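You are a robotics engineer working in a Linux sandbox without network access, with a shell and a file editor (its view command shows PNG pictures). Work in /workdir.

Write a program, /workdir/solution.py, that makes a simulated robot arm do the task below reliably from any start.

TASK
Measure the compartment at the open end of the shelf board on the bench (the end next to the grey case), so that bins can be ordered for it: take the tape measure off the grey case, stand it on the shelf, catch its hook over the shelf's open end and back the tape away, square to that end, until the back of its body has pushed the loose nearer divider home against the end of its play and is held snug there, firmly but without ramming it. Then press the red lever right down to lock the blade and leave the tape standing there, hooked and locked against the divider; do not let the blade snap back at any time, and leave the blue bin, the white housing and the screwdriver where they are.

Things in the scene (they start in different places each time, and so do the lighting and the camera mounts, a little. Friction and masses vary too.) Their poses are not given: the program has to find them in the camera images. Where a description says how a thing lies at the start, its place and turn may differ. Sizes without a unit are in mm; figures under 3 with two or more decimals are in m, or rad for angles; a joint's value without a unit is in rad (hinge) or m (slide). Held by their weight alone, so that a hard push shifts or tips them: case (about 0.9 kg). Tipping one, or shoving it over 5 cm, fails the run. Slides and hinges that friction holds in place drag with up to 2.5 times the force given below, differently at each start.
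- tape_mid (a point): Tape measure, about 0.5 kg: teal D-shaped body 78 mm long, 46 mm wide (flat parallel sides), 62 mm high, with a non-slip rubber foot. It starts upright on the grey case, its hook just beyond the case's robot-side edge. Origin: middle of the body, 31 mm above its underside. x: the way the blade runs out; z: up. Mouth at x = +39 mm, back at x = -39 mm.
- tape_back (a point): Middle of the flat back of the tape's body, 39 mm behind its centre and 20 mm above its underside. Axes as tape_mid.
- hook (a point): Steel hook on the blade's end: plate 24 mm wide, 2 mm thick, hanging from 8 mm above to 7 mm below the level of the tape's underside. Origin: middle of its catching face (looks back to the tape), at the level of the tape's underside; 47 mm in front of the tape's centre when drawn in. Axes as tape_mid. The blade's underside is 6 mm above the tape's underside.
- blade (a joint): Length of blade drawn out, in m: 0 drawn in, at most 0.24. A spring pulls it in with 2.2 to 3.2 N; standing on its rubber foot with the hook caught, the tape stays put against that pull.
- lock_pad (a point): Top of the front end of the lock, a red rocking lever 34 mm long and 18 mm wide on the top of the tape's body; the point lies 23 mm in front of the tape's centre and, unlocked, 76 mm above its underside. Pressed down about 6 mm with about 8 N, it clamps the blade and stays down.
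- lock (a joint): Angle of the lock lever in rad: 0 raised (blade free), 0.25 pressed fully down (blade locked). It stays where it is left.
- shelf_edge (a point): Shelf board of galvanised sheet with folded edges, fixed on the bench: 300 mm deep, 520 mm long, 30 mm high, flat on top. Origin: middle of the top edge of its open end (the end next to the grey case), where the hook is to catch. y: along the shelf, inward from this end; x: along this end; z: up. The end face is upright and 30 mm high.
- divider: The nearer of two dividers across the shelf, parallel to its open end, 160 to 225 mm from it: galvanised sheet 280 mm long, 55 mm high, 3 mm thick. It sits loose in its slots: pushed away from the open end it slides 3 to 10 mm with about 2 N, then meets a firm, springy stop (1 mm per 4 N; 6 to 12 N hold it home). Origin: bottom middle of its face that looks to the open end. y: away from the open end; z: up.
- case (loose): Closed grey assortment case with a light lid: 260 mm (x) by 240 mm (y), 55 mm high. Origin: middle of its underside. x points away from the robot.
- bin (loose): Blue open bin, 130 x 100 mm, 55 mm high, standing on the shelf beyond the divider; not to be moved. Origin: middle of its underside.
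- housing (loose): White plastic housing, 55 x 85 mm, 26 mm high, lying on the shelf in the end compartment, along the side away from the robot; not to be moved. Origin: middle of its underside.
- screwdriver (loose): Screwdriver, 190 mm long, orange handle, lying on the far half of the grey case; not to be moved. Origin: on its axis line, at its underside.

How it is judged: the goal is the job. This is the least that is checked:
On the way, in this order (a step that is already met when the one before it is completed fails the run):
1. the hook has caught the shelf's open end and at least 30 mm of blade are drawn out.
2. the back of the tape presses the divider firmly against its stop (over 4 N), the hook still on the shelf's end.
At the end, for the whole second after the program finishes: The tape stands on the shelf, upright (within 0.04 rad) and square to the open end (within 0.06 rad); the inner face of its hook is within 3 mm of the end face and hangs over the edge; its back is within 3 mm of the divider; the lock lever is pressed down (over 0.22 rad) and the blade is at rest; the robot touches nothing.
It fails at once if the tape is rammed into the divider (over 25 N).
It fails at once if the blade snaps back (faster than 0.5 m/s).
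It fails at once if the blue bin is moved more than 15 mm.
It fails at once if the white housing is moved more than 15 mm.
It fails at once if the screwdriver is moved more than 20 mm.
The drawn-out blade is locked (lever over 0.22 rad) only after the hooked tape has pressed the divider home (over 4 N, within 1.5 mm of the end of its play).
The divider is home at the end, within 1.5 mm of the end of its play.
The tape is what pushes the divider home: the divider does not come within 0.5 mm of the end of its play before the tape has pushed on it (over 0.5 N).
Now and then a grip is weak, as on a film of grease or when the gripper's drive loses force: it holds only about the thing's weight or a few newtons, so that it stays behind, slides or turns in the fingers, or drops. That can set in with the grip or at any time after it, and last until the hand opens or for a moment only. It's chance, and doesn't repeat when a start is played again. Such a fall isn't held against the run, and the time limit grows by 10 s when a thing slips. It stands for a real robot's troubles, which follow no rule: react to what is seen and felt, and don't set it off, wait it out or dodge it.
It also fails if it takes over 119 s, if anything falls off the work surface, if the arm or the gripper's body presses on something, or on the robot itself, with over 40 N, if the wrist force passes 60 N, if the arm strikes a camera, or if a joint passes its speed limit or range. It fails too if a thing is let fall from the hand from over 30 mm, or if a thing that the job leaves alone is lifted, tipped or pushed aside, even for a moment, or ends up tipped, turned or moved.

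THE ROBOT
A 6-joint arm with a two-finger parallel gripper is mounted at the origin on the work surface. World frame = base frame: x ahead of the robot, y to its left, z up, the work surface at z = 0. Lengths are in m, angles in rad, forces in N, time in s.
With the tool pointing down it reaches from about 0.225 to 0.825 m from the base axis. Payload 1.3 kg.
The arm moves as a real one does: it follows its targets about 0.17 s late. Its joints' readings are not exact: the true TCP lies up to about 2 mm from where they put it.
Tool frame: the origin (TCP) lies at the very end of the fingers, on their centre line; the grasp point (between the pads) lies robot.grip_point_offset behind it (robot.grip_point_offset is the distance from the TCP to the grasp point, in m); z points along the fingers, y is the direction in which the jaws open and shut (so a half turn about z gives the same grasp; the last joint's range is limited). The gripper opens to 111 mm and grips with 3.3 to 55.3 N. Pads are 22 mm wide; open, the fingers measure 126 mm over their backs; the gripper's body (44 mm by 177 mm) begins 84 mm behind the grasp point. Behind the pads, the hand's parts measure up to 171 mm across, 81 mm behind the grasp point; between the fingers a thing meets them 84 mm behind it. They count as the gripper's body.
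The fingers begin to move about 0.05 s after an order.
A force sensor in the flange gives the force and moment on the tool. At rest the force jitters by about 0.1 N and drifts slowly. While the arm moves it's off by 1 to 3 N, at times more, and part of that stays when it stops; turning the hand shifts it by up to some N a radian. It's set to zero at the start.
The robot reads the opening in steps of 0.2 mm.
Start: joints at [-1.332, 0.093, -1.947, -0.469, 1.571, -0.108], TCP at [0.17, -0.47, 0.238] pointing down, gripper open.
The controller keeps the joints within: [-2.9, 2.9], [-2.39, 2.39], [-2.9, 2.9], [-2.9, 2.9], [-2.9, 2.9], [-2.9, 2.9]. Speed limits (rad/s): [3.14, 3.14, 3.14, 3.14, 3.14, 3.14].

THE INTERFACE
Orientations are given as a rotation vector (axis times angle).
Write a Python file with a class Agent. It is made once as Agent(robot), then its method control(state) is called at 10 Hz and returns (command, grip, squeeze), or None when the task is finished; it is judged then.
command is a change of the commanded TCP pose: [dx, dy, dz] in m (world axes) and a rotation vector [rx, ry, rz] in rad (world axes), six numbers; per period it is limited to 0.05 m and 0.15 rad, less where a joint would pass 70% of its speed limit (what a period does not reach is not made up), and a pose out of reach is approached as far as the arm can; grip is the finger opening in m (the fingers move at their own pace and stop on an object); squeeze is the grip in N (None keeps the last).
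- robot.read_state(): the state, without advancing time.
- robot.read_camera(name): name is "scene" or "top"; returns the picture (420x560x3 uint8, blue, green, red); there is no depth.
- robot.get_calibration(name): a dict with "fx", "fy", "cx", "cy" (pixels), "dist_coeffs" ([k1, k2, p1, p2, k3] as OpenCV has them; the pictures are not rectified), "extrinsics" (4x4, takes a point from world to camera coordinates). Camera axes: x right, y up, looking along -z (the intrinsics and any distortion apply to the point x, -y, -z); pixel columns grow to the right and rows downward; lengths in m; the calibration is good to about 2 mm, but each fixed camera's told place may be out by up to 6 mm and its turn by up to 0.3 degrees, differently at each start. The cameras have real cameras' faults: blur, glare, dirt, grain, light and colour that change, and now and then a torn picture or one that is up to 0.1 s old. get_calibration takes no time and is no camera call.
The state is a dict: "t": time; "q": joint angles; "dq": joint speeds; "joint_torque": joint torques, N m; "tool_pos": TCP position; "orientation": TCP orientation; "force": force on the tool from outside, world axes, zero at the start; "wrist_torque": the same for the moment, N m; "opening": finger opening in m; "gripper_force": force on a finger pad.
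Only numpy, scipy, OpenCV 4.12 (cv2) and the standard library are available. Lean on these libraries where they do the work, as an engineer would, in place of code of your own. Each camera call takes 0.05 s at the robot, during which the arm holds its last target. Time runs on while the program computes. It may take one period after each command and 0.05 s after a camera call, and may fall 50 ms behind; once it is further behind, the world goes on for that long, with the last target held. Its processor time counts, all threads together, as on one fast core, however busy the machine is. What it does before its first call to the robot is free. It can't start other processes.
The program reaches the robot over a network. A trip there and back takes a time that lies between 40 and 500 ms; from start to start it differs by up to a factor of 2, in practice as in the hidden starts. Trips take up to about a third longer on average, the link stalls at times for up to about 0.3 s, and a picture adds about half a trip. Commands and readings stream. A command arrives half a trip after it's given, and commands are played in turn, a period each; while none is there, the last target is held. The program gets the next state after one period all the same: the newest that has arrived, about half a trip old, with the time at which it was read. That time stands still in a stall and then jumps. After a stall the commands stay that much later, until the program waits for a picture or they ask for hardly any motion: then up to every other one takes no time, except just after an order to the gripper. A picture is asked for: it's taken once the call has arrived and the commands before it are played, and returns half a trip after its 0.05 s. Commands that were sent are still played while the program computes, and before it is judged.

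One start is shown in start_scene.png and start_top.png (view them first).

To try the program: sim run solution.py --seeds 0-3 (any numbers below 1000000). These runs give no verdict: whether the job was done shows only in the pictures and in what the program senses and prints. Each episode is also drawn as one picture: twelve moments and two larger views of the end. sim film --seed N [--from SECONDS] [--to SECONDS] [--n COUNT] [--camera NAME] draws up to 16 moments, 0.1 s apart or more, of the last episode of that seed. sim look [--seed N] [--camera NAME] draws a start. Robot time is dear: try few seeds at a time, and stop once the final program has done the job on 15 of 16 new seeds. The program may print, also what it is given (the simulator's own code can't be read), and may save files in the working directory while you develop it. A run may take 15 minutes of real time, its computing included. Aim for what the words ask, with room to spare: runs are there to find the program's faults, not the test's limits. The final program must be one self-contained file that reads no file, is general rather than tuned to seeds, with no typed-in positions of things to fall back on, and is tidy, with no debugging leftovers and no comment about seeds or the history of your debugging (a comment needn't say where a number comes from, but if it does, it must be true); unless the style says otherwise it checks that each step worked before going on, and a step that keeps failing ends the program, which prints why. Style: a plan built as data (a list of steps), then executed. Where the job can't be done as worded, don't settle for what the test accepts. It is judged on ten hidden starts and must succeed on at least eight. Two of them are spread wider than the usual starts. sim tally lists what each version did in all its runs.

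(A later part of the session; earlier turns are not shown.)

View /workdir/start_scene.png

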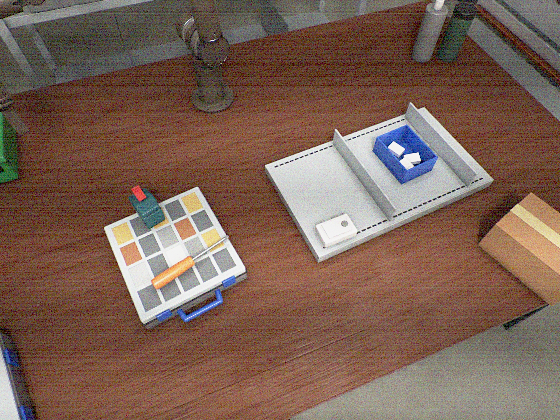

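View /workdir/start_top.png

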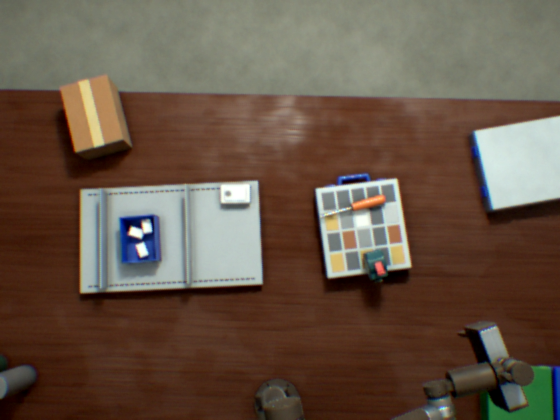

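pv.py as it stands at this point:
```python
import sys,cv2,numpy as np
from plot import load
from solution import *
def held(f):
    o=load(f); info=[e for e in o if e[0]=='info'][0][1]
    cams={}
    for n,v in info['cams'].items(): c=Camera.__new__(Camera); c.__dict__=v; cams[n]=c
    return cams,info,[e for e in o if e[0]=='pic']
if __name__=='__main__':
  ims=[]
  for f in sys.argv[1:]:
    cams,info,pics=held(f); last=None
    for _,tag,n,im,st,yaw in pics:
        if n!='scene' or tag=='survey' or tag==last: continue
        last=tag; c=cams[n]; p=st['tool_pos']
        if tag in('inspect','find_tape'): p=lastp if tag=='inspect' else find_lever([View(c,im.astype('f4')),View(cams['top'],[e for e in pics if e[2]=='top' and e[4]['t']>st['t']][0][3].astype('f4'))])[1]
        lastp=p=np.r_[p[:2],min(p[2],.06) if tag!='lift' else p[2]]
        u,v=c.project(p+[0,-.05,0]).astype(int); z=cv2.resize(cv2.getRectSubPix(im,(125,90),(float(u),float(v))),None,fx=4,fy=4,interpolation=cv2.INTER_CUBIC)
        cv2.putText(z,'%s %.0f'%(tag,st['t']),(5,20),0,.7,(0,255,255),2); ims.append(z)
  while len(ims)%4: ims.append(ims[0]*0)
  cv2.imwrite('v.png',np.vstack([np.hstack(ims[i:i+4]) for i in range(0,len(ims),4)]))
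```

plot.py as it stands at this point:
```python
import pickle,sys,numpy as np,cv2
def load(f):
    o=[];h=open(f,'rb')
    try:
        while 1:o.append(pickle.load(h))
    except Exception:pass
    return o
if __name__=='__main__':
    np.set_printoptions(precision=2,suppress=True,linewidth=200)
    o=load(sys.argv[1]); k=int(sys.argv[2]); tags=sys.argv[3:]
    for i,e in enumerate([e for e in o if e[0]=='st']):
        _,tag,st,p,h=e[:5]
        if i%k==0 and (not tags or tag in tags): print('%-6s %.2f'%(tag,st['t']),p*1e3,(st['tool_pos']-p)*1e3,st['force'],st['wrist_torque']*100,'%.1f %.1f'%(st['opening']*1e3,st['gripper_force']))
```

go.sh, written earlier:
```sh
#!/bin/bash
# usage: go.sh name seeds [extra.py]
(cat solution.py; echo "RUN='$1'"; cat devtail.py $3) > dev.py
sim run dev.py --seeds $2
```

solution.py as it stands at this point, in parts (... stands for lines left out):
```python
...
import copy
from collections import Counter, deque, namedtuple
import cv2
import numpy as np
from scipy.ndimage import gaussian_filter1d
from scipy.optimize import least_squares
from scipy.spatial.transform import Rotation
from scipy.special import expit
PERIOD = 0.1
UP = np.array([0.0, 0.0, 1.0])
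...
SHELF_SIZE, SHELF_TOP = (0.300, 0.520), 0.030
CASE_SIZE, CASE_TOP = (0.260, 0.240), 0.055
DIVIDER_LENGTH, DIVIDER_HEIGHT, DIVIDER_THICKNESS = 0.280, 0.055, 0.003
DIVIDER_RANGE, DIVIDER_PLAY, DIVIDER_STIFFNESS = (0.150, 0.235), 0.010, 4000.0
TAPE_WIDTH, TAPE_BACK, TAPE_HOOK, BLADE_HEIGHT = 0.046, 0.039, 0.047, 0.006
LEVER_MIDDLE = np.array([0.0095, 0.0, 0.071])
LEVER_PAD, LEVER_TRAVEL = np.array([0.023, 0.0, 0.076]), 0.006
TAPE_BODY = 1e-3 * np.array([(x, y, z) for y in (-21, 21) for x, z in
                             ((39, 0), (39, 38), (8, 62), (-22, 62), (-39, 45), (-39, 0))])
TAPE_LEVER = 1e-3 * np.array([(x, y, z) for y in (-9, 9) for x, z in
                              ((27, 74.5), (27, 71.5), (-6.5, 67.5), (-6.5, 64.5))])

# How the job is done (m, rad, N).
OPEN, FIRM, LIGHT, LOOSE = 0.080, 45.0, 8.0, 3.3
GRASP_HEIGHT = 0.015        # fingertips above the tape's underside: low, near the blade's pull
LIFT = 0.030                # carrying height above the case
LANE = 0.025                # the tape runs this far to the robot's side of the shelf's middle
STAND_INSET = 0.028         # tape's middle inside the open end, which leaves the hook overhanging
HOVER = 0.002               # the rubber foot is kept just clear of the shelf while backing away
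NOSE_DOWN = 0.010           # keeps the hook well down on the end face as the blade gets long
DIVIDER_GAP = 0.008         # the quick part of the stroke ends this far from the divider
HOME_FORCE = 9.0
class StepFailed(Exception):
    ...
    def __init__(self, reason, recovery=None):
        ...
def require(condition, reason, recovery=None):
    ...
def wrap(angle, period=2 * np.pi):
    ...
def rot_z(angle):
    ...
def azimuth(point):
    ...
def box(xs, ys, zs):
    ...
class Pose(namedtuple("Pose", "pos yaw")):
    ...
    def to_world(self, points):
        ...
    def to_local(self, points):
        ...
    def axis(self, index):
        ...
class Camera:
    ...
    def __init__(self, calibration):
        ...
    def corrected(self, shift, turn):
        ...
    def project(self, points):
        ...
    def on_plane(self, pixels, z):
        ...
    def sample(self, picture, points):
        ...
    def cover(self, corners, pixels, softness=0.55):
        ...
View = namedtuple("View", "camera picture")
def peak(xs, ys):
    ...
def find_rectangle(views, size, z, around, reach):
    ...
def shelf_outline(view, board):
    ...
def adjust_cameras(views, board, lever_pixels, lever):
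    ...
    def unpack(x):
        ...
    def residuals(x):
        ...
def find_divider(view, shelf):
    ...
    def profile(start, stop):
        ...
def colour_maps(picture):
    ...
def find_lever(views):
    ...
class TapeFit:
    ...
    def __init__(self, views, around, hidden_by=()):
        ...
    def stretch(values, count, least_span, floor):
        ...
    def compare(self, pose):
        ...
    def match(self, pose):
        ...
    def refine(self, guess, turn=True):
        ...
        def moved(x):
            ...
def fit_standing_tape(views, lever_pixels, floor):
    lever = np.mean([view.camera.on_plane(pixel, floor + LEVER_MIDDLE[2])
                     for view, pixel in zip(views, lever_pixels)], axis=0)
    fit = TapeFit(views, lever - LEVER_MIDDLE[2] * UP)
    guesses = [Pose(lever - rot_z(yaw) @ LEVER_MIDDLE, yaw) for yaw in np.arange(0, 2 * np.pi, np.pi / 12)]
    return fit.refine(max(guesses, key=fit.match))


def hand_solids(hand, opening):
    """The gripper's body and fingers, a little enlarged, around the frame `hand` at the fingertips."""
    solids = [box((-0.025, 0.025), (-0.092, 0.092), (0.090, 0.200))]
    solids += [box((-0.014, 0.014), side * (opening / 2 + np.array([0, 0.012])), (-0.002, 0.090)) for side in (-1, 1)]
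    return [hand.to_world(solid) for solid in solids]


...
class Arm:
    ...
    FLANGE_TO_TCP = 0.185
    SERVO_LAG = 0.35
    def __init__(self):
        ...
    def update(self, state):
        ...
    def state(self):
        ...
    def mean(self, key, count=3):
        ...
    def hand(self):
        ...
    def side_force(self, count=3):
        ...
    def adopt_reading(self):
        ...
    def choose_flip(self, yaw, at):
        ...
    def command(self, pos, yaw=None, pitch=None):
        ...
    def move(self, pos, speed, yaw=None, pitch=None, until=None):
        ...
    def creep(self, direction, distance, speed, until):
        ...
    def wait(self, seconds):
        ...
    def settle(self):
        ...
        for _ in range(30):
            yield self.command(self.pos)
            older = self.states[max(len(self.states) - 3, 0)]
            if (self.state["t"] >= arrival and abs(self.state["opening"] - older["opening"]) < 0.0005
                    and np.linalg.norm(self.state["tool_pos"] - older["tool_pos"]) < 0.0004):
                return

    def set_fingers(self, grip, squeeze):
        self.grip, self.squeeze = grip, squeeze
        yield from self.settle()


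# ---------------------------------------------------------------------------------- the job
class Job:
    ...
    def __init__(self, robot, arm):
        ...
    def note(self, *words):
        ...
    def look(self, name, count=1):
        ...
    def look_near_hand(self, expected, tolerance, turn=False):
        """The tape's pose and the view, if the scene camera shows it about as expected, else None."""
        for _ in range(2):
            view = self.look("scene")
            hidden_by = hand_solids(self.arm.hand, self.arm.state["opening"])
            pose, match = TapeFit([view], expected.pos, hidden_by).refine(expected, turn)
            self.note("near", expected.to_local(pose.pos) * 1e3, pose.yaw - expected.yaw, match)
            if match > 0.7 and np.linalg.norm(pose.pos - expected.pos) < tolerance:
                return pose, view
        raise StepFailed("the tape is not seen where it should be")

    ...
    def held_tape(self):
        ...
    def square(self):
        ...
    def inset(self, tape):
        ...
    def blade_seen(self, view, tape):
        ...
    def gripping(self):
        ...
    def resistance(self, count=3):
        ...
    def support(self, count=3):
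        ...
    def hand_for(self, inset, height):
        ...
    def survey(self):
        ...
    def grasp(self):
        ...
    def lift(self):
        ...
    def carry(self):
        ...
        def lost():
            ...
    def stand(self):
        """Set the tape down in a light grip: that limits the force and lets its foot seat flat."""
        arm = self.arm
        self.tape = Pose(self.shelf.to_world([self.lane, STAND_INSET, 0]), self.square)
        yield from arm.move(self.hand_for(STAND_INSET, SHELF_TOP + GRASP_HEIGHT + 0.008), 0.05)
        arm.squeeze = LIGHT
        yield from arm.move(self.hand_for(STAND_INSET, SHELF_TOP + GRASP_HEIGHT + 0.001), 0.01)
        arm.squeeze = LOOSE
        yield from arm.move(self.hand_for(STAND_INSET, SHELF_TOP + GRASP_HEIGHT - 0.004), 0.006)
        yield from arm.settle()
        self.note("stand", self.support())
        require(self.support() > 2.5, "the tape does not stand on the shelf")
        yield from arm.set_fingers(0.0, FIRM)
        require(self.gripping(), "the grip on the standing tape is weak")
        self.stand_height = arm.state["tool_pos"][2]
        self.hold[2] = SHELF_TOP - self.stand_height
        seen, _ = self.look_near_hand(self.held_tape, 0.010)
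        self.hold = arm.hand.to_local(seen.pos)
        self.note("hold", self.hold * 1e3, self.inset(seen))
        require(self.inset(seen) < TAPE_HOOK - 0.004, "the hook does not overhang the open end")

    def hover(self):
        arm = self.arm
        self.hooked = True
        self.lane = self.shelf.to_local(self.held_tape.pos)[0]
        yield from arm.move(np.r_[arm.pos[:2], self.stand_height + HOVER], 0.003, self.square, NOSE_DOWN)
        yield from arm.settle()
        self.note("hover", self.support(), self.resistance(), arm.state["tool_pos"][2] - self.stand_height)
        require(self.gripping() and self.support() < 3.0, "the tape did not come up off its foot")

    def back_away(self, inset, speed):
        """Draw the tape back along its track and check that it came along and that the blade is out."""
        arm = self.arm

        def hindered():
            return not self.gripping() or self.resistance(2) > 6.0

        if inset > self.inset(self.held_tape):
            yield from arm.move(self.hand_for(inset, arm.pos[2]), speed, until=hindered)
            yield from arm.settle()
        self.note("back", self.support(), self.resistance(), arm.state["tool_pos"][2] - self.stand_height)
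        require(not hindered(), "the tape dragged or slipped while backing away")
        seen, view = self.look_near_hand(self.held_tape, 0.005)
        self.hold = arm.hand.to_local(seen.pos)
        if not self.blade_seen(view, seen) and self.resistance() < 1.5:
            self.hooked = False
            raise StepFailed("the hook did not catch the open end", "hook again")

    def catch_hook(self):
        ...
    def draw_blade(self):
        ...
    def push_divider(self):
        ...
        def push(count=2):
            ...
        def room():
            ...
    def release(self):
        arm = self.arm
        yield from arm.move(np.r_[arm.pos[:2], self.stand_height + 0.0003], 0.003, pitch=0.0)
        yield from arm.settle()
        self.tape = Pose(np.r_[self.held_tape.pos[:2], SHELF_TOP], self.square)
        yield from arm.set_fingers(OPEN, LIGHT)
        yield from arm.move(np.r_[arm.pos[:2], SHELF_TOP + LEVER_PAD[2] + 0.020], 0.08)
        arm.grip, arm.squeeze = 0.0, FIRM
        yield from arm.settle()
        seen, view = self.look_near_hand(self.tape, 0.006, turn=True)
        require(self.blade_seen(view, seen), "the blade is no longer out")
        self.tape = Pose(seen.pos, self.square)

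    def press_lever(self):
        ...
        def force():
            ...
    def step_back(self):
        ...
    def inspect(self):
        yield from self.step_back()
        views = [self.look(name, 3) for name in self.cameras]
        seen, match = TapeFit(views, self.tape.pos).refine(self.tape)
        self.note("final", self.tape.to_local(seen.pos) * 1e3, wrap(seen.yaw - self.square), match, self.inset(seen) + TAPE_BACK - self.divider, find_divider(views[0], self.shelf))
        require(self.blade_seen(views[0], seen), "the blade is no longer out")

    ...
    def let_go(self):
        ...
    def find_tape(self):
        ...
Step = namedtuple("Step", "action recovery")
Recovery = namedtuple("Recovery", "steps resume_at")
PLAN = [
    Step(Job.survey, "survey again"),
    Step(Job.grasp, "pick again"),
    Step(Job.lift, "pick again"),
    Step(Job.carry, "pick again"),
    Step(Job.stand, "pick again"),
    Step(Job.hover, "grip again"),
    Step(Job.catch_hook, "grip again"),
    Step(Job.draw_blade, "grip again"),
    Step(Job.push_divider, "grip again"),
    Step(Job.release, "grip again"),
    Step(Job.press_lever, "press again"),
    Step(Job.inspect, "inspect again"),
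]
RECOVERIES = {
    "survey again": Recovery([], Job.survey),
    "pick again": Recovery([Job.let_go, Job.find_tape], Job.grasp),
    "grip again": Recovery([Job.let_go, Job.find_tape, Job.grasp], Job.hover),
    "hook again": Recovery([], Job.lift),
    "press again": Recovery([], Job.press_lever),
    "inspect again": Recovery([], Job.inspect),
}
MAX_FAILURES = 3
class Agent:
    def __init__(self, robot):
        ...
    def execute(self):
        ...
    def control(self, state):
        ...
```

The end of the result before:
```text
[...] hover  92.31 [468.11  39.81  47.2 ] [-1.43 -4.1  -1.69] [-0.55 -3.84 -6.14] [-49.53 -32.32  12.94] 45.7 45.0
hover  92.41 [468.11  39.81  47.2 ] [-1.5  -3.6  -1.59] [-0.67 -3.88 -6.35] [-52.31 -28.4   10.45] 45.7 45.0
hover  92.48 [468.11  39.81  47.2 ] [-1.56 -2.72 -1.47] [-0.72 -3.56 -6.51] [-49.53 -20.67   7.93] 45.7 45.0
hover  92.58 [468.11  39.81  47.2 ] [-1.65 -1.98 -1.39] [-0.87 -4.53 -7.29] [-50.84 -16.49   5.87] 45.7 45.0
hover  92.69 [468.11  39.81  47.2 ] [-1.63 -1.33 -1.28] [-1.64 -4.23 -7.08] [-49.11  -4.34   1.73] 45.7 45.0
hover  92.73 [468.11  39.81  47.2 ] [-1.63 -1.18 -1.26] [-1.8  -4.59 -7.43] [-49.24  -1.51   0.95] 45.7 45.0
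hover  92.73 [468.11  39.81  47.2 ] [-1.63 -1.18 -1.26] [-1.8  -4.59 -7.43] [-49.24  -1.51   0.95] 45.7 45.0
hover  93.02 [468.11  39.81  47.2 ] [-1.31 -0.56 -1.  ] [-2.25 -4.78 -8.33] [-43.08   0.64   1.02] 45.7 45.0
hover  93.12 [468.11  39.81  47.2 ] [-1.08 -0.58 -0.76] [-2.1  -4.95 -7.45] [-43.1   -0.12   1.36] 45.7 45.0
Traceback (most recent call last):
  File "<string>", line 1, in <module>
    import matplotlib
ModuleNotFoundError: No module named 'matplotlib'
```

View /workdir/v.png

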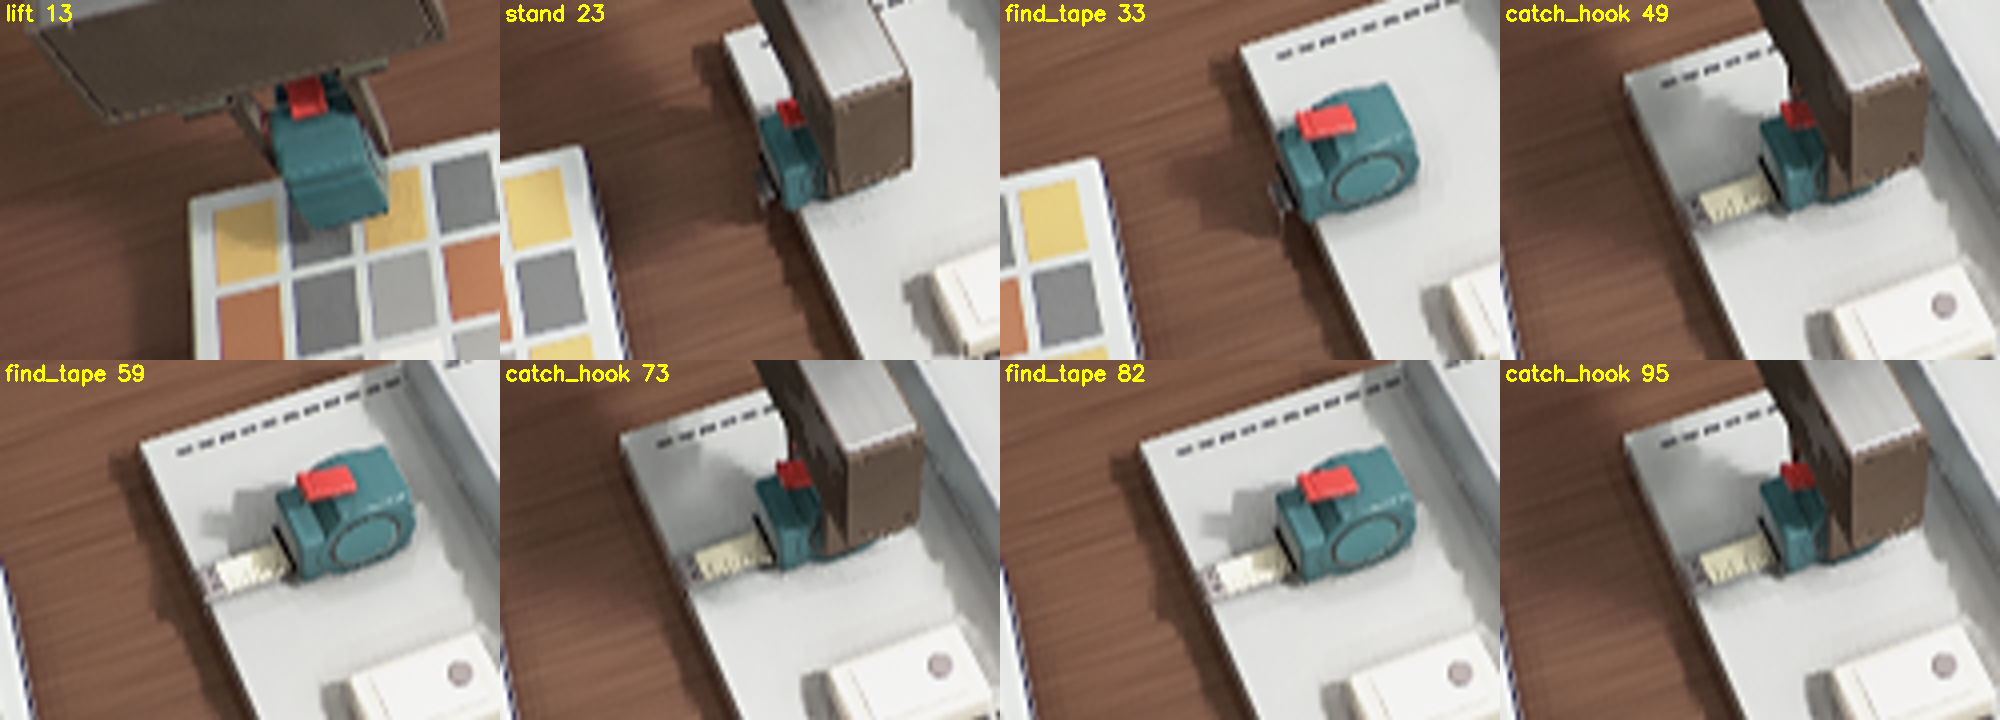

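```bash
cd /workdir; cat > t4.py <<'E'
from pv import *
import solution as S
np.set_printoptions(precision=1,suppress=True,linewidth=200)
cams,info,pics=held('log/a_3645.pkl'); c=cams['scene']
def draw(z,pts,u,v,k,col):
    p=(c.project(pts)-[u,v]+[39.5,34.5]+.5)*k-.5
    cv2.polylines(z,[cv2.convexHull(p.astype(np.int32))],True,col,1)
ims=[]
T={13:Pose(np.array([.4238,-.3084,.085]),3.076),23:Pose(np.array([.470,-.026,.03]),4.735),33:Pose(np.array([.470,-.026,.03]),4.728),49:Pose(np.array([.468,.039,.033]),4.739),59:Pose(np.array([.468,.039,.03]),4.723),95:Pose(np.array([.468,.040,.032]),4.739)}
for _,tag,n,im,st,yaw in pics:
    t=round(st['t'])
    if n!='scene' or t not in T: continue
    P=T.pop(t); u,v=c.project(P.pos+[0,0,.045]).astype(int); k=8
    z=cv2.resize(cv2.getRectSubPix(im,(80,70),(float(u),float(v))),None,fx=k,fy=k,interpolation=cv2.INTER_CUBIC)
    draw(z,P.to_world(TAPE_BODY),u,v,k,(0,255,255)); draw(z,P.to_world(TAPE_LEVER),u,v,k,(255,255,0))
    for s in hand_solids(Pose(st['tool_pos'],yaw),st['opening']): draw(z,s,u,v,k,(0,255,0))
    ims.append(z)
cv2.imwrite('v.png',np.vstack([np.hstack(ims[i:i+3]) for i in (0,3)]))
E
python3 t4.py; python3 plot.py log/a_3645.pkl 2 catch_hook | head -24
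```

View /workdir/v.png

```text
catch_hook 45.10 [469.82 -24.87  47.29] [-1.94 -1.66 -1.75] [ 1.39 -1.37 -4.4 ] [-14.2  -37.89   4.01] 45.7 45.0
catch_hook 45.33 [469.77 -22.28  47.29] [-2.18 -4.19 -1.72] [ 1.08 -0.84 -5.1 ] [-10.29 -23.1    1.83] 45.7 45.0
catch_hook 45.48 [469.7  -18.11  47.29] [-2.21 -8.33 -1.69] [ 0.63 -0.51 -5.83] [ -7.22 -13.44   1.08] 45.7 45.0
catch_hook 45.73 [469.6  -12.58  47.29] [ -1.83 -13.72  -1.47] [-0.02 -0.52 -6.57] [ 0.05 -0.8   0.34] 45.7 45.0
catch_hook 45.93 [469.47  -6.01  47.29] [ -0.94 -20.54  -0.79] [ 0.33 -0.83 -6.27] [-4.13  0.8   0.8 ] 45.7 45.0
catch_hook 46.10 [469.34   1.26  47.29] [  0.12 -26.75  -0.08] [-0.48 -1.33 -6.51] [-3.69 -0.18 -0.28] 45.7 45.0
catch_hook 46.31 [469.2    8.84  47.29] [  0.75 -29.     0.2 ] [ 0.09 -0.8  -6.29] [-0.24  0.25  0.44] 45.7 45.0
catch_hook 46.53 [469.06  16.31  47.29] [  1.41 -28.87   0.55] [ 0.31 -0.96 -6.17] [-2.13 -0.01  0.33] 45.7 45.0
catch_hook 46.77 [468.93  23.28  47.29] [  1.7  -30.24   0.7 ] [ 0.88 -3.2  -6.07] [-50.81  -6.78   0.17] 45.7 45.0
catch_hook 46.96 [468.82  29.37  47.29] [  1.85 -28.37   0.71] [-0.56 -3.48 -5.67] [-58.56  18.2   -3.69] 45.7 45.0
catch_hook 47.16 [468.73  34.25  47.29] [  1.6  -24.79   0.88] [-0.63 -3.71 -5.7 ] [-59.57  25.01  -8.87] 45.7 45.0
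catch_hook 47.38 [468.67  37.66  47.29] [  1.22 -19.99   0.84] [-1.51 -4.05 -4.89] [-65.76  21.65  -9.33] 45.7 45.0
catch_hook 47.53 [468.63  39.41  47.29] [  1.03 -16.25   0.86] [-0.42 -3.82 -4.85] [-67.4   18.34  -9.32] 45.7 45.0
catch_hook 47.77 [468.63  39.63  47.29] [ 0.74 -9.6   0.91] [-0.21 -3.19 -5.01] [-66.06  11.27  -7.27] 45.7 45.0
catch_hook 47.95 [468.63  39.63  47.29] [ 0.54 -5.51  0.97] [ 0.32 -2.91 -5.12] [-64.34   4.89  -5.52] 45.7 45.0
catch_hook 48.13 [468.63  39.63  47.29] [ 0.41 -2.73  1.01] [-0.28 -3.22 -5.18] [-64.47   0.01  -3.24] 45.7 45.0
catch_hook 48.38 [468.63  39.63  47.29] [ 0.34 -1.2   1.04] [ 0.7  -2.93 -4.91] [-62.91  -5.79  -0.27] 45.7 45.0
catch_hook 71.74 [467.89  40.31  47.19] [-2.04 -0.7  -1.28] [-0.81 -4.5  -6.89] [-48.16 -28.19  11.82] 45.7 45.0
catch_hook 71.79 [468.01  40.62  47.19] [-2.14 -0.97 -1.23] [-0.99 -4.64 -7.06] [-46.17 -24.66  10.28] 45.7 45.0
catch_hook 72.12 [468.01  40.62  47.19] [-1.94 -0.8  -1.04] [-2.32 -5.01 -7.32] [-41.75  -5.91   3.65] 45.7 45.0
catch_hook 72.30 [468.01  40.62  47.19] [-1.72 -0.87 -0.77] [-2.37 -3.98 -6.68] [-42.99  -0.17   1.08] 45.7 45.0
catch_hook 93.32 [468.62  39.5   47.2 ] [-1.59 -0.19 -0.73] [-2.18 -5.01 -7.96] [-41.71   1.76   1.12] 45.7 45.0
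catch_hook 93.50 [468.79  39.39  47.2 ] [-1.73 -0.1  -0.72] [-2.83 -4.99 -8.41] [-42.78   2.93   1.36] 45.7 45.0
catch_hook 93.70 [468.79  39.39  47.2 ] [-1.72 -0.1  -0.72] [-2.5  -4.99 -7.99] [-42.5    2.15   1.17] 45.7 45.0
```

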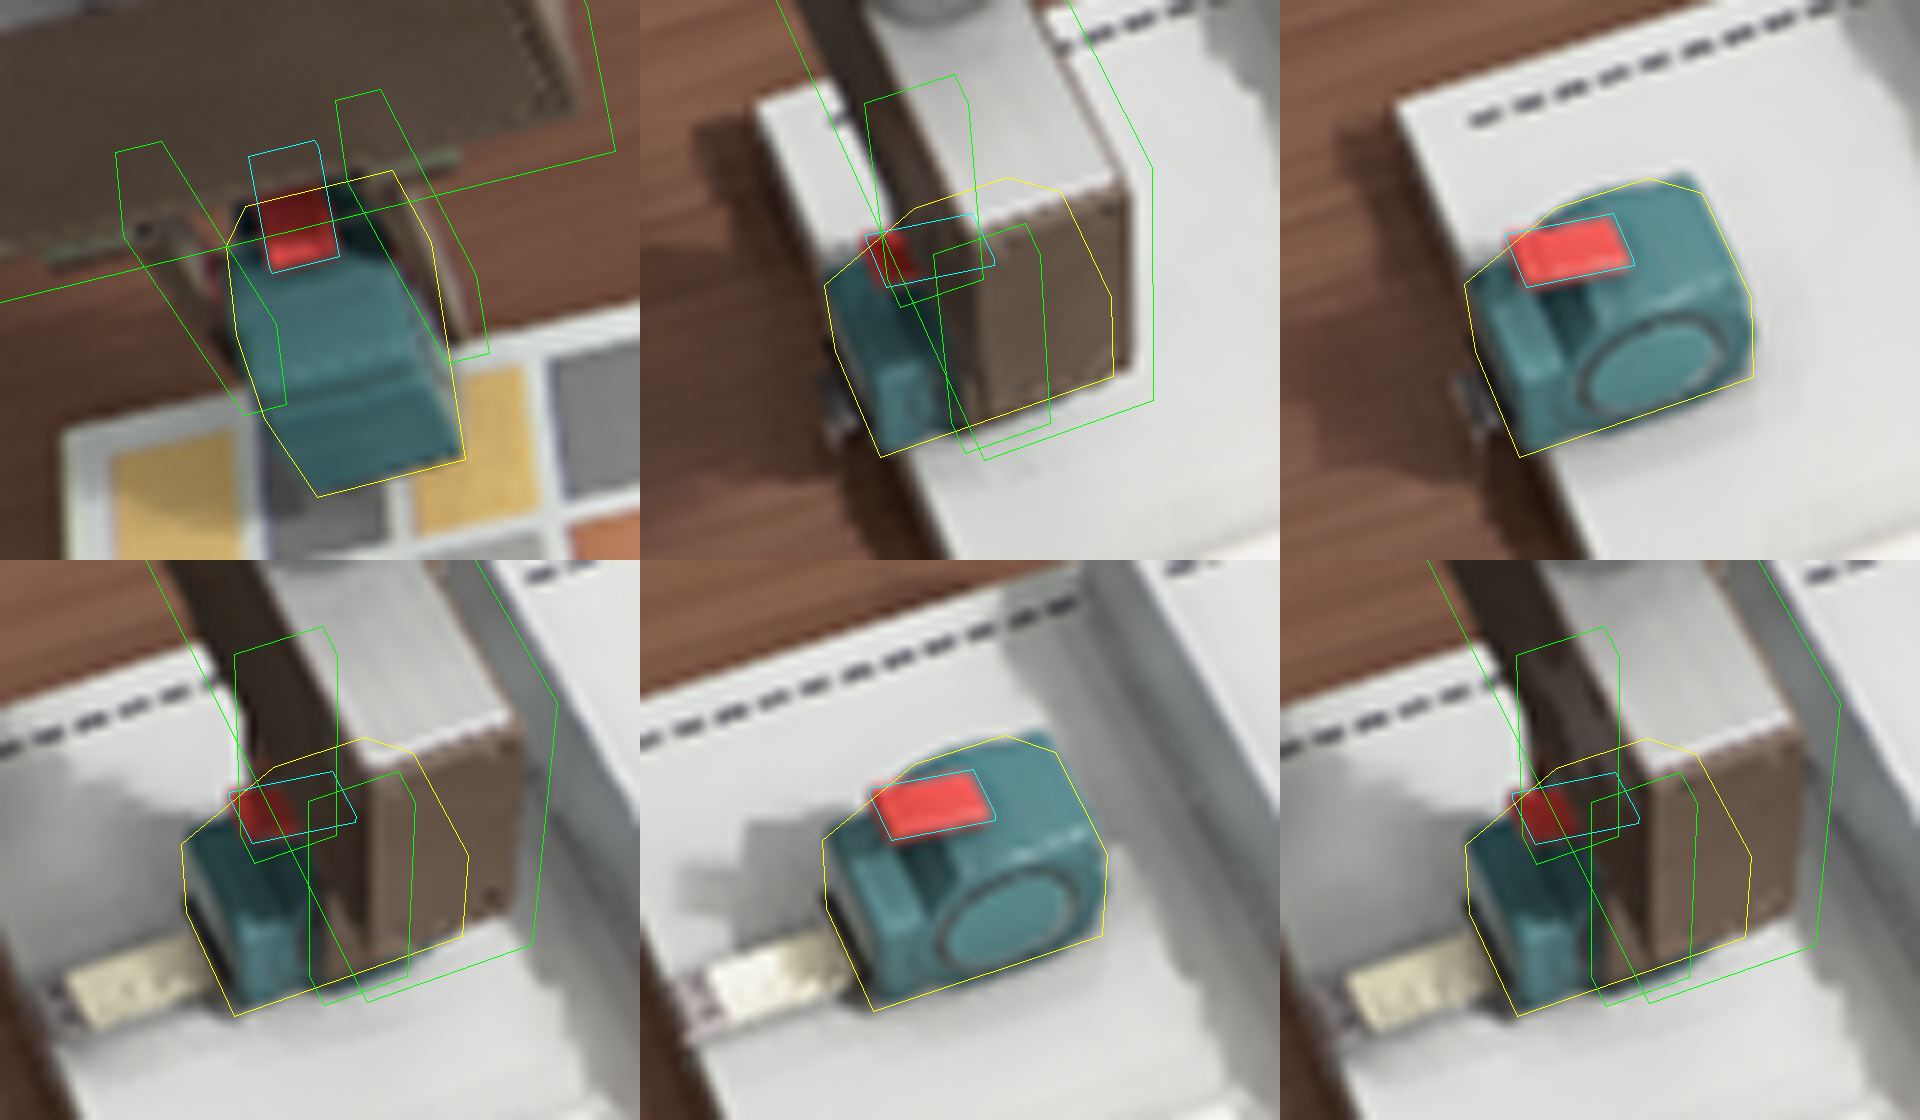

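```bash
cd /workdir; python3 - <<'E'
s=open('solution.py').read()
a=s.index('def hand_solids'); b=s.index('# ------',a)
s=s[:a]+'''def hand_solids(hand, opening, camera):
    """The gripper's body and the finger on the camera's side; `hand` lies at the fingertips."""
    side = np.sign(hand.to_local(camera.centre)[1])
    body = box((-0.022, 0.022), (-0.089, 0.089), (0.095, 0.200))
    finger = box((-0.012, 0.012), side * (opening / 2 + np.array([0, 0.010])), (0, 0.095))
    return [hand.to_world(body), hand.to_world(finger)]


'''+s[b:]
s=s.replace('hand_solids(self.arm.hand, self.arm.state["opening"])','hand_solids(self.arm.hand, self.arm.state["opening"], view.camera)')
s=s.replace("< 0.1\n","< 0.3\n")
open('solution.py','w').write(s)
E
cat > t5.py <<'E'
from pv import *
import solution as S, pickle
np.set_printoptions(precision=1,suppress=True,linewidth=200)
cams,info,pics=held('log/a_3645.pkl'); c=cams['scene']
items=[]
for f,r in pickle.load(open('res.pkl','rb')).items():
    cs=[]
    for n in r[0]:
        k=Camera.__new__(Camera); k.matrix,k.rotation,k.centre=r[0][n].K,r[0][n].R,r[0][n].centre; cs.append(View(k,r[1][n]))
    P,m=fit_standing_tape(cs,find_lever(cs)[0],.055); items.append([TapeFit(cs,P.pos),P,1])
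ft=[e for e in pics if e[1]=='find_tape']
for i in range(0,len(ft),4):
    cs=[View(cams[e[2]],e[3].astype('f4')) for e in(ft[i],ft[i+2])]
    P,m=fit_standing_tape(cs,find_lever(cs)[0],.03); items.append([TapeFit(cs,P.pos),P,2])
def setshape(s):
    S.TAPE_BODY=1e-3*np.array([(x,y,z) for y in(-s[0],s[0]) for x,z in((39,s[1]),(39,s[2]),(s[3],62),(s[4],62),(-39,s[5]),(-39,s[7]),(s[6],s[7]))])
    S.TAPE_LEVER=1e-3*np.array([(x,y,z-d) for y in(-9,9) for x,z in((s[8],s[9]),(s[10],s[11])) for d in(0,3)])
s=np.array([21.5,14,38,8,-25,50,30,2,27,74.5,-6.5,67.5]);s0=s.copy()
for it in range(3):
    setshape(s)
    for t in items: t[1],m=t[0].refine(t[1])
    def res(s): setshape(s); return np.r_[np.concatenate([w*np.subtract(*f.compare(P)) for f,P,w in items]),(s-s0)*.3]
    s=least_squares(res,s,diff_step=1e-3,max_nfev=6).x; print(s)
print([round(t[1].yaw,3) for t in items])
for name,sh in(('fit',s),('guess',s0)):
  setshape(sh); print(name,[t[0].refine(t[1])[0].pos*1e3 for t in items[-3:]])
  for _,tag,n,im,st,yaw in pics:
    if tag in('lift','stand','catch_hook'):
        H=Pose(st['tool_pos'],yaw); E=Pose(st['tool_pos']-[0,0,.0124 if tag=='stand' else .015],yaw)
        P,m=TapeFit([View(c,im.astype('f4'))],E.pos,hand_solids(H,st['opening'],c)).refine(E,False); print(tag,E.to_local(P.pos)*1e3,P.pos*1e3,round(m,2))
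E
python3 t5.py
```

```text
[ 20.1  24.   37.3   4.5 -26.5  49.8  32.4   2.7  26.5  74.5  -5.5  66.5]
[ 19.9  23.9  37.6   4.8 -26.5  49.3  32.6   2.3  26.6  74.5  -5.4  66.3]
[ 19.9  23.7  37.7   4.8 -26.5  48.9  32.7   2.3  26.8  74.4  -5.3  66.2]
[np.float64(3.058), np.float64(2.769), np.float64(3.06), np.float64(3.064), np.float64(3.188), np.float64(3.417), np.float64(3.566), np.float64(3.075), np.float64(3.121), np.float64(3.439), np.float64(3.264), np.float64(4.726), np.float64(4.73), np.float64(4.734)]
fit [array([469.7, -25.6,  30. ]), array([467.4,  39.6,  30. ]), array([468.,  40.,  30.])]
lift [0.5 1.  0. ] [ 423.3 -309.4   85. ] 0.97
stand [-0.3 -1.8  0. ] [468.8 -27.6  30. ] 0.94
catch_hook [-0.  -1.6  0. ] [466.8  38.5  32.3] 0.94
catch_hook [-0.1 -1.3  0. ] [467.   38.6  32.2] 0.96
catch_hook [ 1.5 -1.1  0. ] [466.9  38.8  32.4] 0.96
catch_hook [ 1.5 -1.2  0. ] [466.8  38.8  32.4] 0.95
catch_hook [ 0.1 -1.5  0. ] [467.6  38.8  32.7] 0.95
catch_hook [ 0.3 -1.6  0. ] [468.   38.7  33. ] 0.95
guess [array([469.9, -26. ,  30. ]), array([467.6,  39.2,  30. ]), array([468.2,  39.6,  30. ])]
lift [0.8 0.5 0. ] [ 423.  -308.8   85. ] 0.97
stand [-0.7 -1.7  0. ] [469.  -27.1  30. ] 0.94
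catch_hook [-0.5 -1.2  0. ] [467.1  39.   32.3] 0.93
catch_hook [-0.6 -1.   0. ] [467.3  39.1  32.2] 0.95
catch_hook [ 1.1 -0.9  0. ] [467.2  39.3  32.4] 0.95
catch_hook [ 1.  -0.9  0. ] [467.1  39.3  32.4] 0.94
catch_hook [-0.5 -1.2  0. ] [467.9  39.3  32.7] 0.95
catch_hook [-0.2 -1.3  0. ] [468.3  39.2  33. ] 0.94
```

```bash
cd /workdir; python3 - <<'E'
s=open('solution.py').read()
s=s.replace("for y in (-21, 21) for x, z in\n                             ((39, 0), (39, 38), (8, 62), (-22, 62), (-39, 45), (-39, 0))])","for y in (-20, 20) for x, z in\n                             ((33, 2), (39, 20), (39, 38), (5, 62), (-26, 62), (-39, 49), (-39, 2))])")
s=s.replace("(-6.5, 67.5), (-6.5, 64.5)","(-6, 66.5), (-6, 63.5)")
s=s.replace('''    def set_fingers''','''    def wait_for(self, condition, seconds):
        for _ in range(round(seconds / PERIOD)):
            if condition():
                return True
            yield self.command(self.pos)
        return False

    def set_fingers''')
s=s.replace('''self.stand_height + HOVER], 0.003, self.square, NOSE_DOWN)
        yield from arm.settle()
''','''self.stand_height + HOVER], 0.010, self.square, NOSE_DOWN)
        # The joints stick for a while when they reverse, so the reading decides.
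        yield from arm.wait_for(lambda: arm.state["tool_pos"][2] > self.stand_height + 0.6 * HOVER, 5.0)
''')
s=s.replace("SHELF_TOP + GRASP_HEIGHT - 0.004), 0.006)","SHELF_TOP + GRASP_HEIGHT - 0.003), 0.006)")
s=s.replace('''        require(self.blade_seen(view, seen), "the blade is no longer out")''','''        self.blade_seen(view, seen)''').replace('''        require(self.blade_seen(views[0], seen), "the blade is no longer out")''','''        [self.blade_seen(v, seen) for v in views]''')
open('solution.py','w').write(s)
E
./go.sh b 8
```

```text
seed 8: ran (93.48 s, 0.49 s of it while the program computed)
  peaks (forces smoothed over 0.04 s; joint_speed as a share of its limit): {'wrist_N': 12.68, 'joint_speed': 0.65}
  printed:
    log/b_6283.pkl
      2.8 case Pose(pos=array([ 0.489, -0.38 ,  0.055]), yaw=np.float64(-0.0657963267949)) 0.8347
      2.8 board Pose(pos=array([0.455, 0.224, 0.03 ]), yaw=np.float64(0.07420367320509969)) 0.9936
      2.8 divider 0.1855 4.2354 Pose(pos=array([ 0.475, -0.034,  0.03 ]), yaw=np.float64(0.08347055903983165)) 0.2694
      2.8 tape Pose(pos=array([ 0.379, -0.396,  0.055]), yaw=np.float64(3.120644011048519)) 0.8652
      8.9 hold [  1.092   1.628 -14.746] [-1.177  1.868  0.   ]
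      10.7 lift -1.4137
      11.4 near [-0.419  1.023  0.   ] 0.0 0.9042
      19.6 stand 9.2913
      20.8 near [-2.51   1.168  0.   ] 0.0 0.9589
      20.8 hold [ -1.412   1.172 -13.495] 0.0284
      23.2 hover -0.7879 0.1912 0.0012
      26.6 back -0.4669 3.2698 0.0023
      27.1 near [0.949 0.503 0.   ] 0.0 0.9659
      27.1 blade 0.0436 0.014 0.002
      29.5 back -0.0309 3.9263 0.0021
      29.9 near [0.202 0.043 0.   ] 0.0 0.9571
      29.9 blade 0.0458 0.014 0.0025
      38.4 push 6.2605 0.0073 0.4935
      39.3 push 6.7627 0.0074 1.3349
      40.3 push 6.9577 0.0075 1.058
      41.3 push 7.3653 0.0076 1.3755
    41.6 s, push_divider: the divider does not hold firm; grip again
      51.2 refind [0.44  0.104 0.099] Pose(pos=array([0.44 , 0.115, 0.03 ]), yaw=np.float64(4.78818539136085)) 0.9496
      56.9 hold [ -1.146   0.8   -14.567] [-4.401 -0.567  0.   ]
      59.0 hover -2.5245 2.1299 0.0013
      59.0 back -2.5245 2.1299 0.0013
      59.5 near [0.964 2.285 0.   ] 0.0 0.9641
      59.5 blade 0.0488 0.012 0.0029
      59.5 back -2.4623 2.1033 0.0019
      59.9 near [-0.345  0.056  0.   ] 0.0 0.9626
      59.9 blade 0.0487 0.012 0.0029
      63.8 push 6.0382 0.0082 -1.182
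      64.8 push 6.3706 0.0084 -1.3332
      65.7 push 6.6797 0.0085 -1.3227
      66.7 push 6.9931 0.0086 -1.2121
    67.0 s, push_divider: the divider does not hold firm; grip again
      76.1 refind [0.444 0.105 0.099] Pose(pos=array([0.443, 0.115, 0.03 ]), yaw=np.float64(4.780579912796085)) 0.9494
      81.5 hold [ -1.377   0.794 -14.521] [-4.02  -0.532  0.   ]
      83.6 hover -1.5277 2.3016 0.0013
      83.6 back -1.5277 2.3016 0.0013
      84.2 near [1.421 1.718 0.   ] 0.0 0.96
      84.2 blade 0.0427 0.014 0.0032
      84.2 back -1.7722 2.2235 0.0019
      84.7 near [0.065 0.034 0.   ] 0.0 0.9598
      84.7 blade 0.0433 0.014 0.0035
      88.7 push 6.0215 0.0073 -1.441
      89.6 push 6.3274 0.0075 -1.5351
      90.7 push 6.6736 0.0076 -1.6125
      91.5 push 6.8893 0.0077 -1.7612
    Stopped: push_divider keeps failing: the divider does not hold firm
    end t=91.8
seed 8 drawn, picture: /workdir/pics/film_26_8.png
1 run
```

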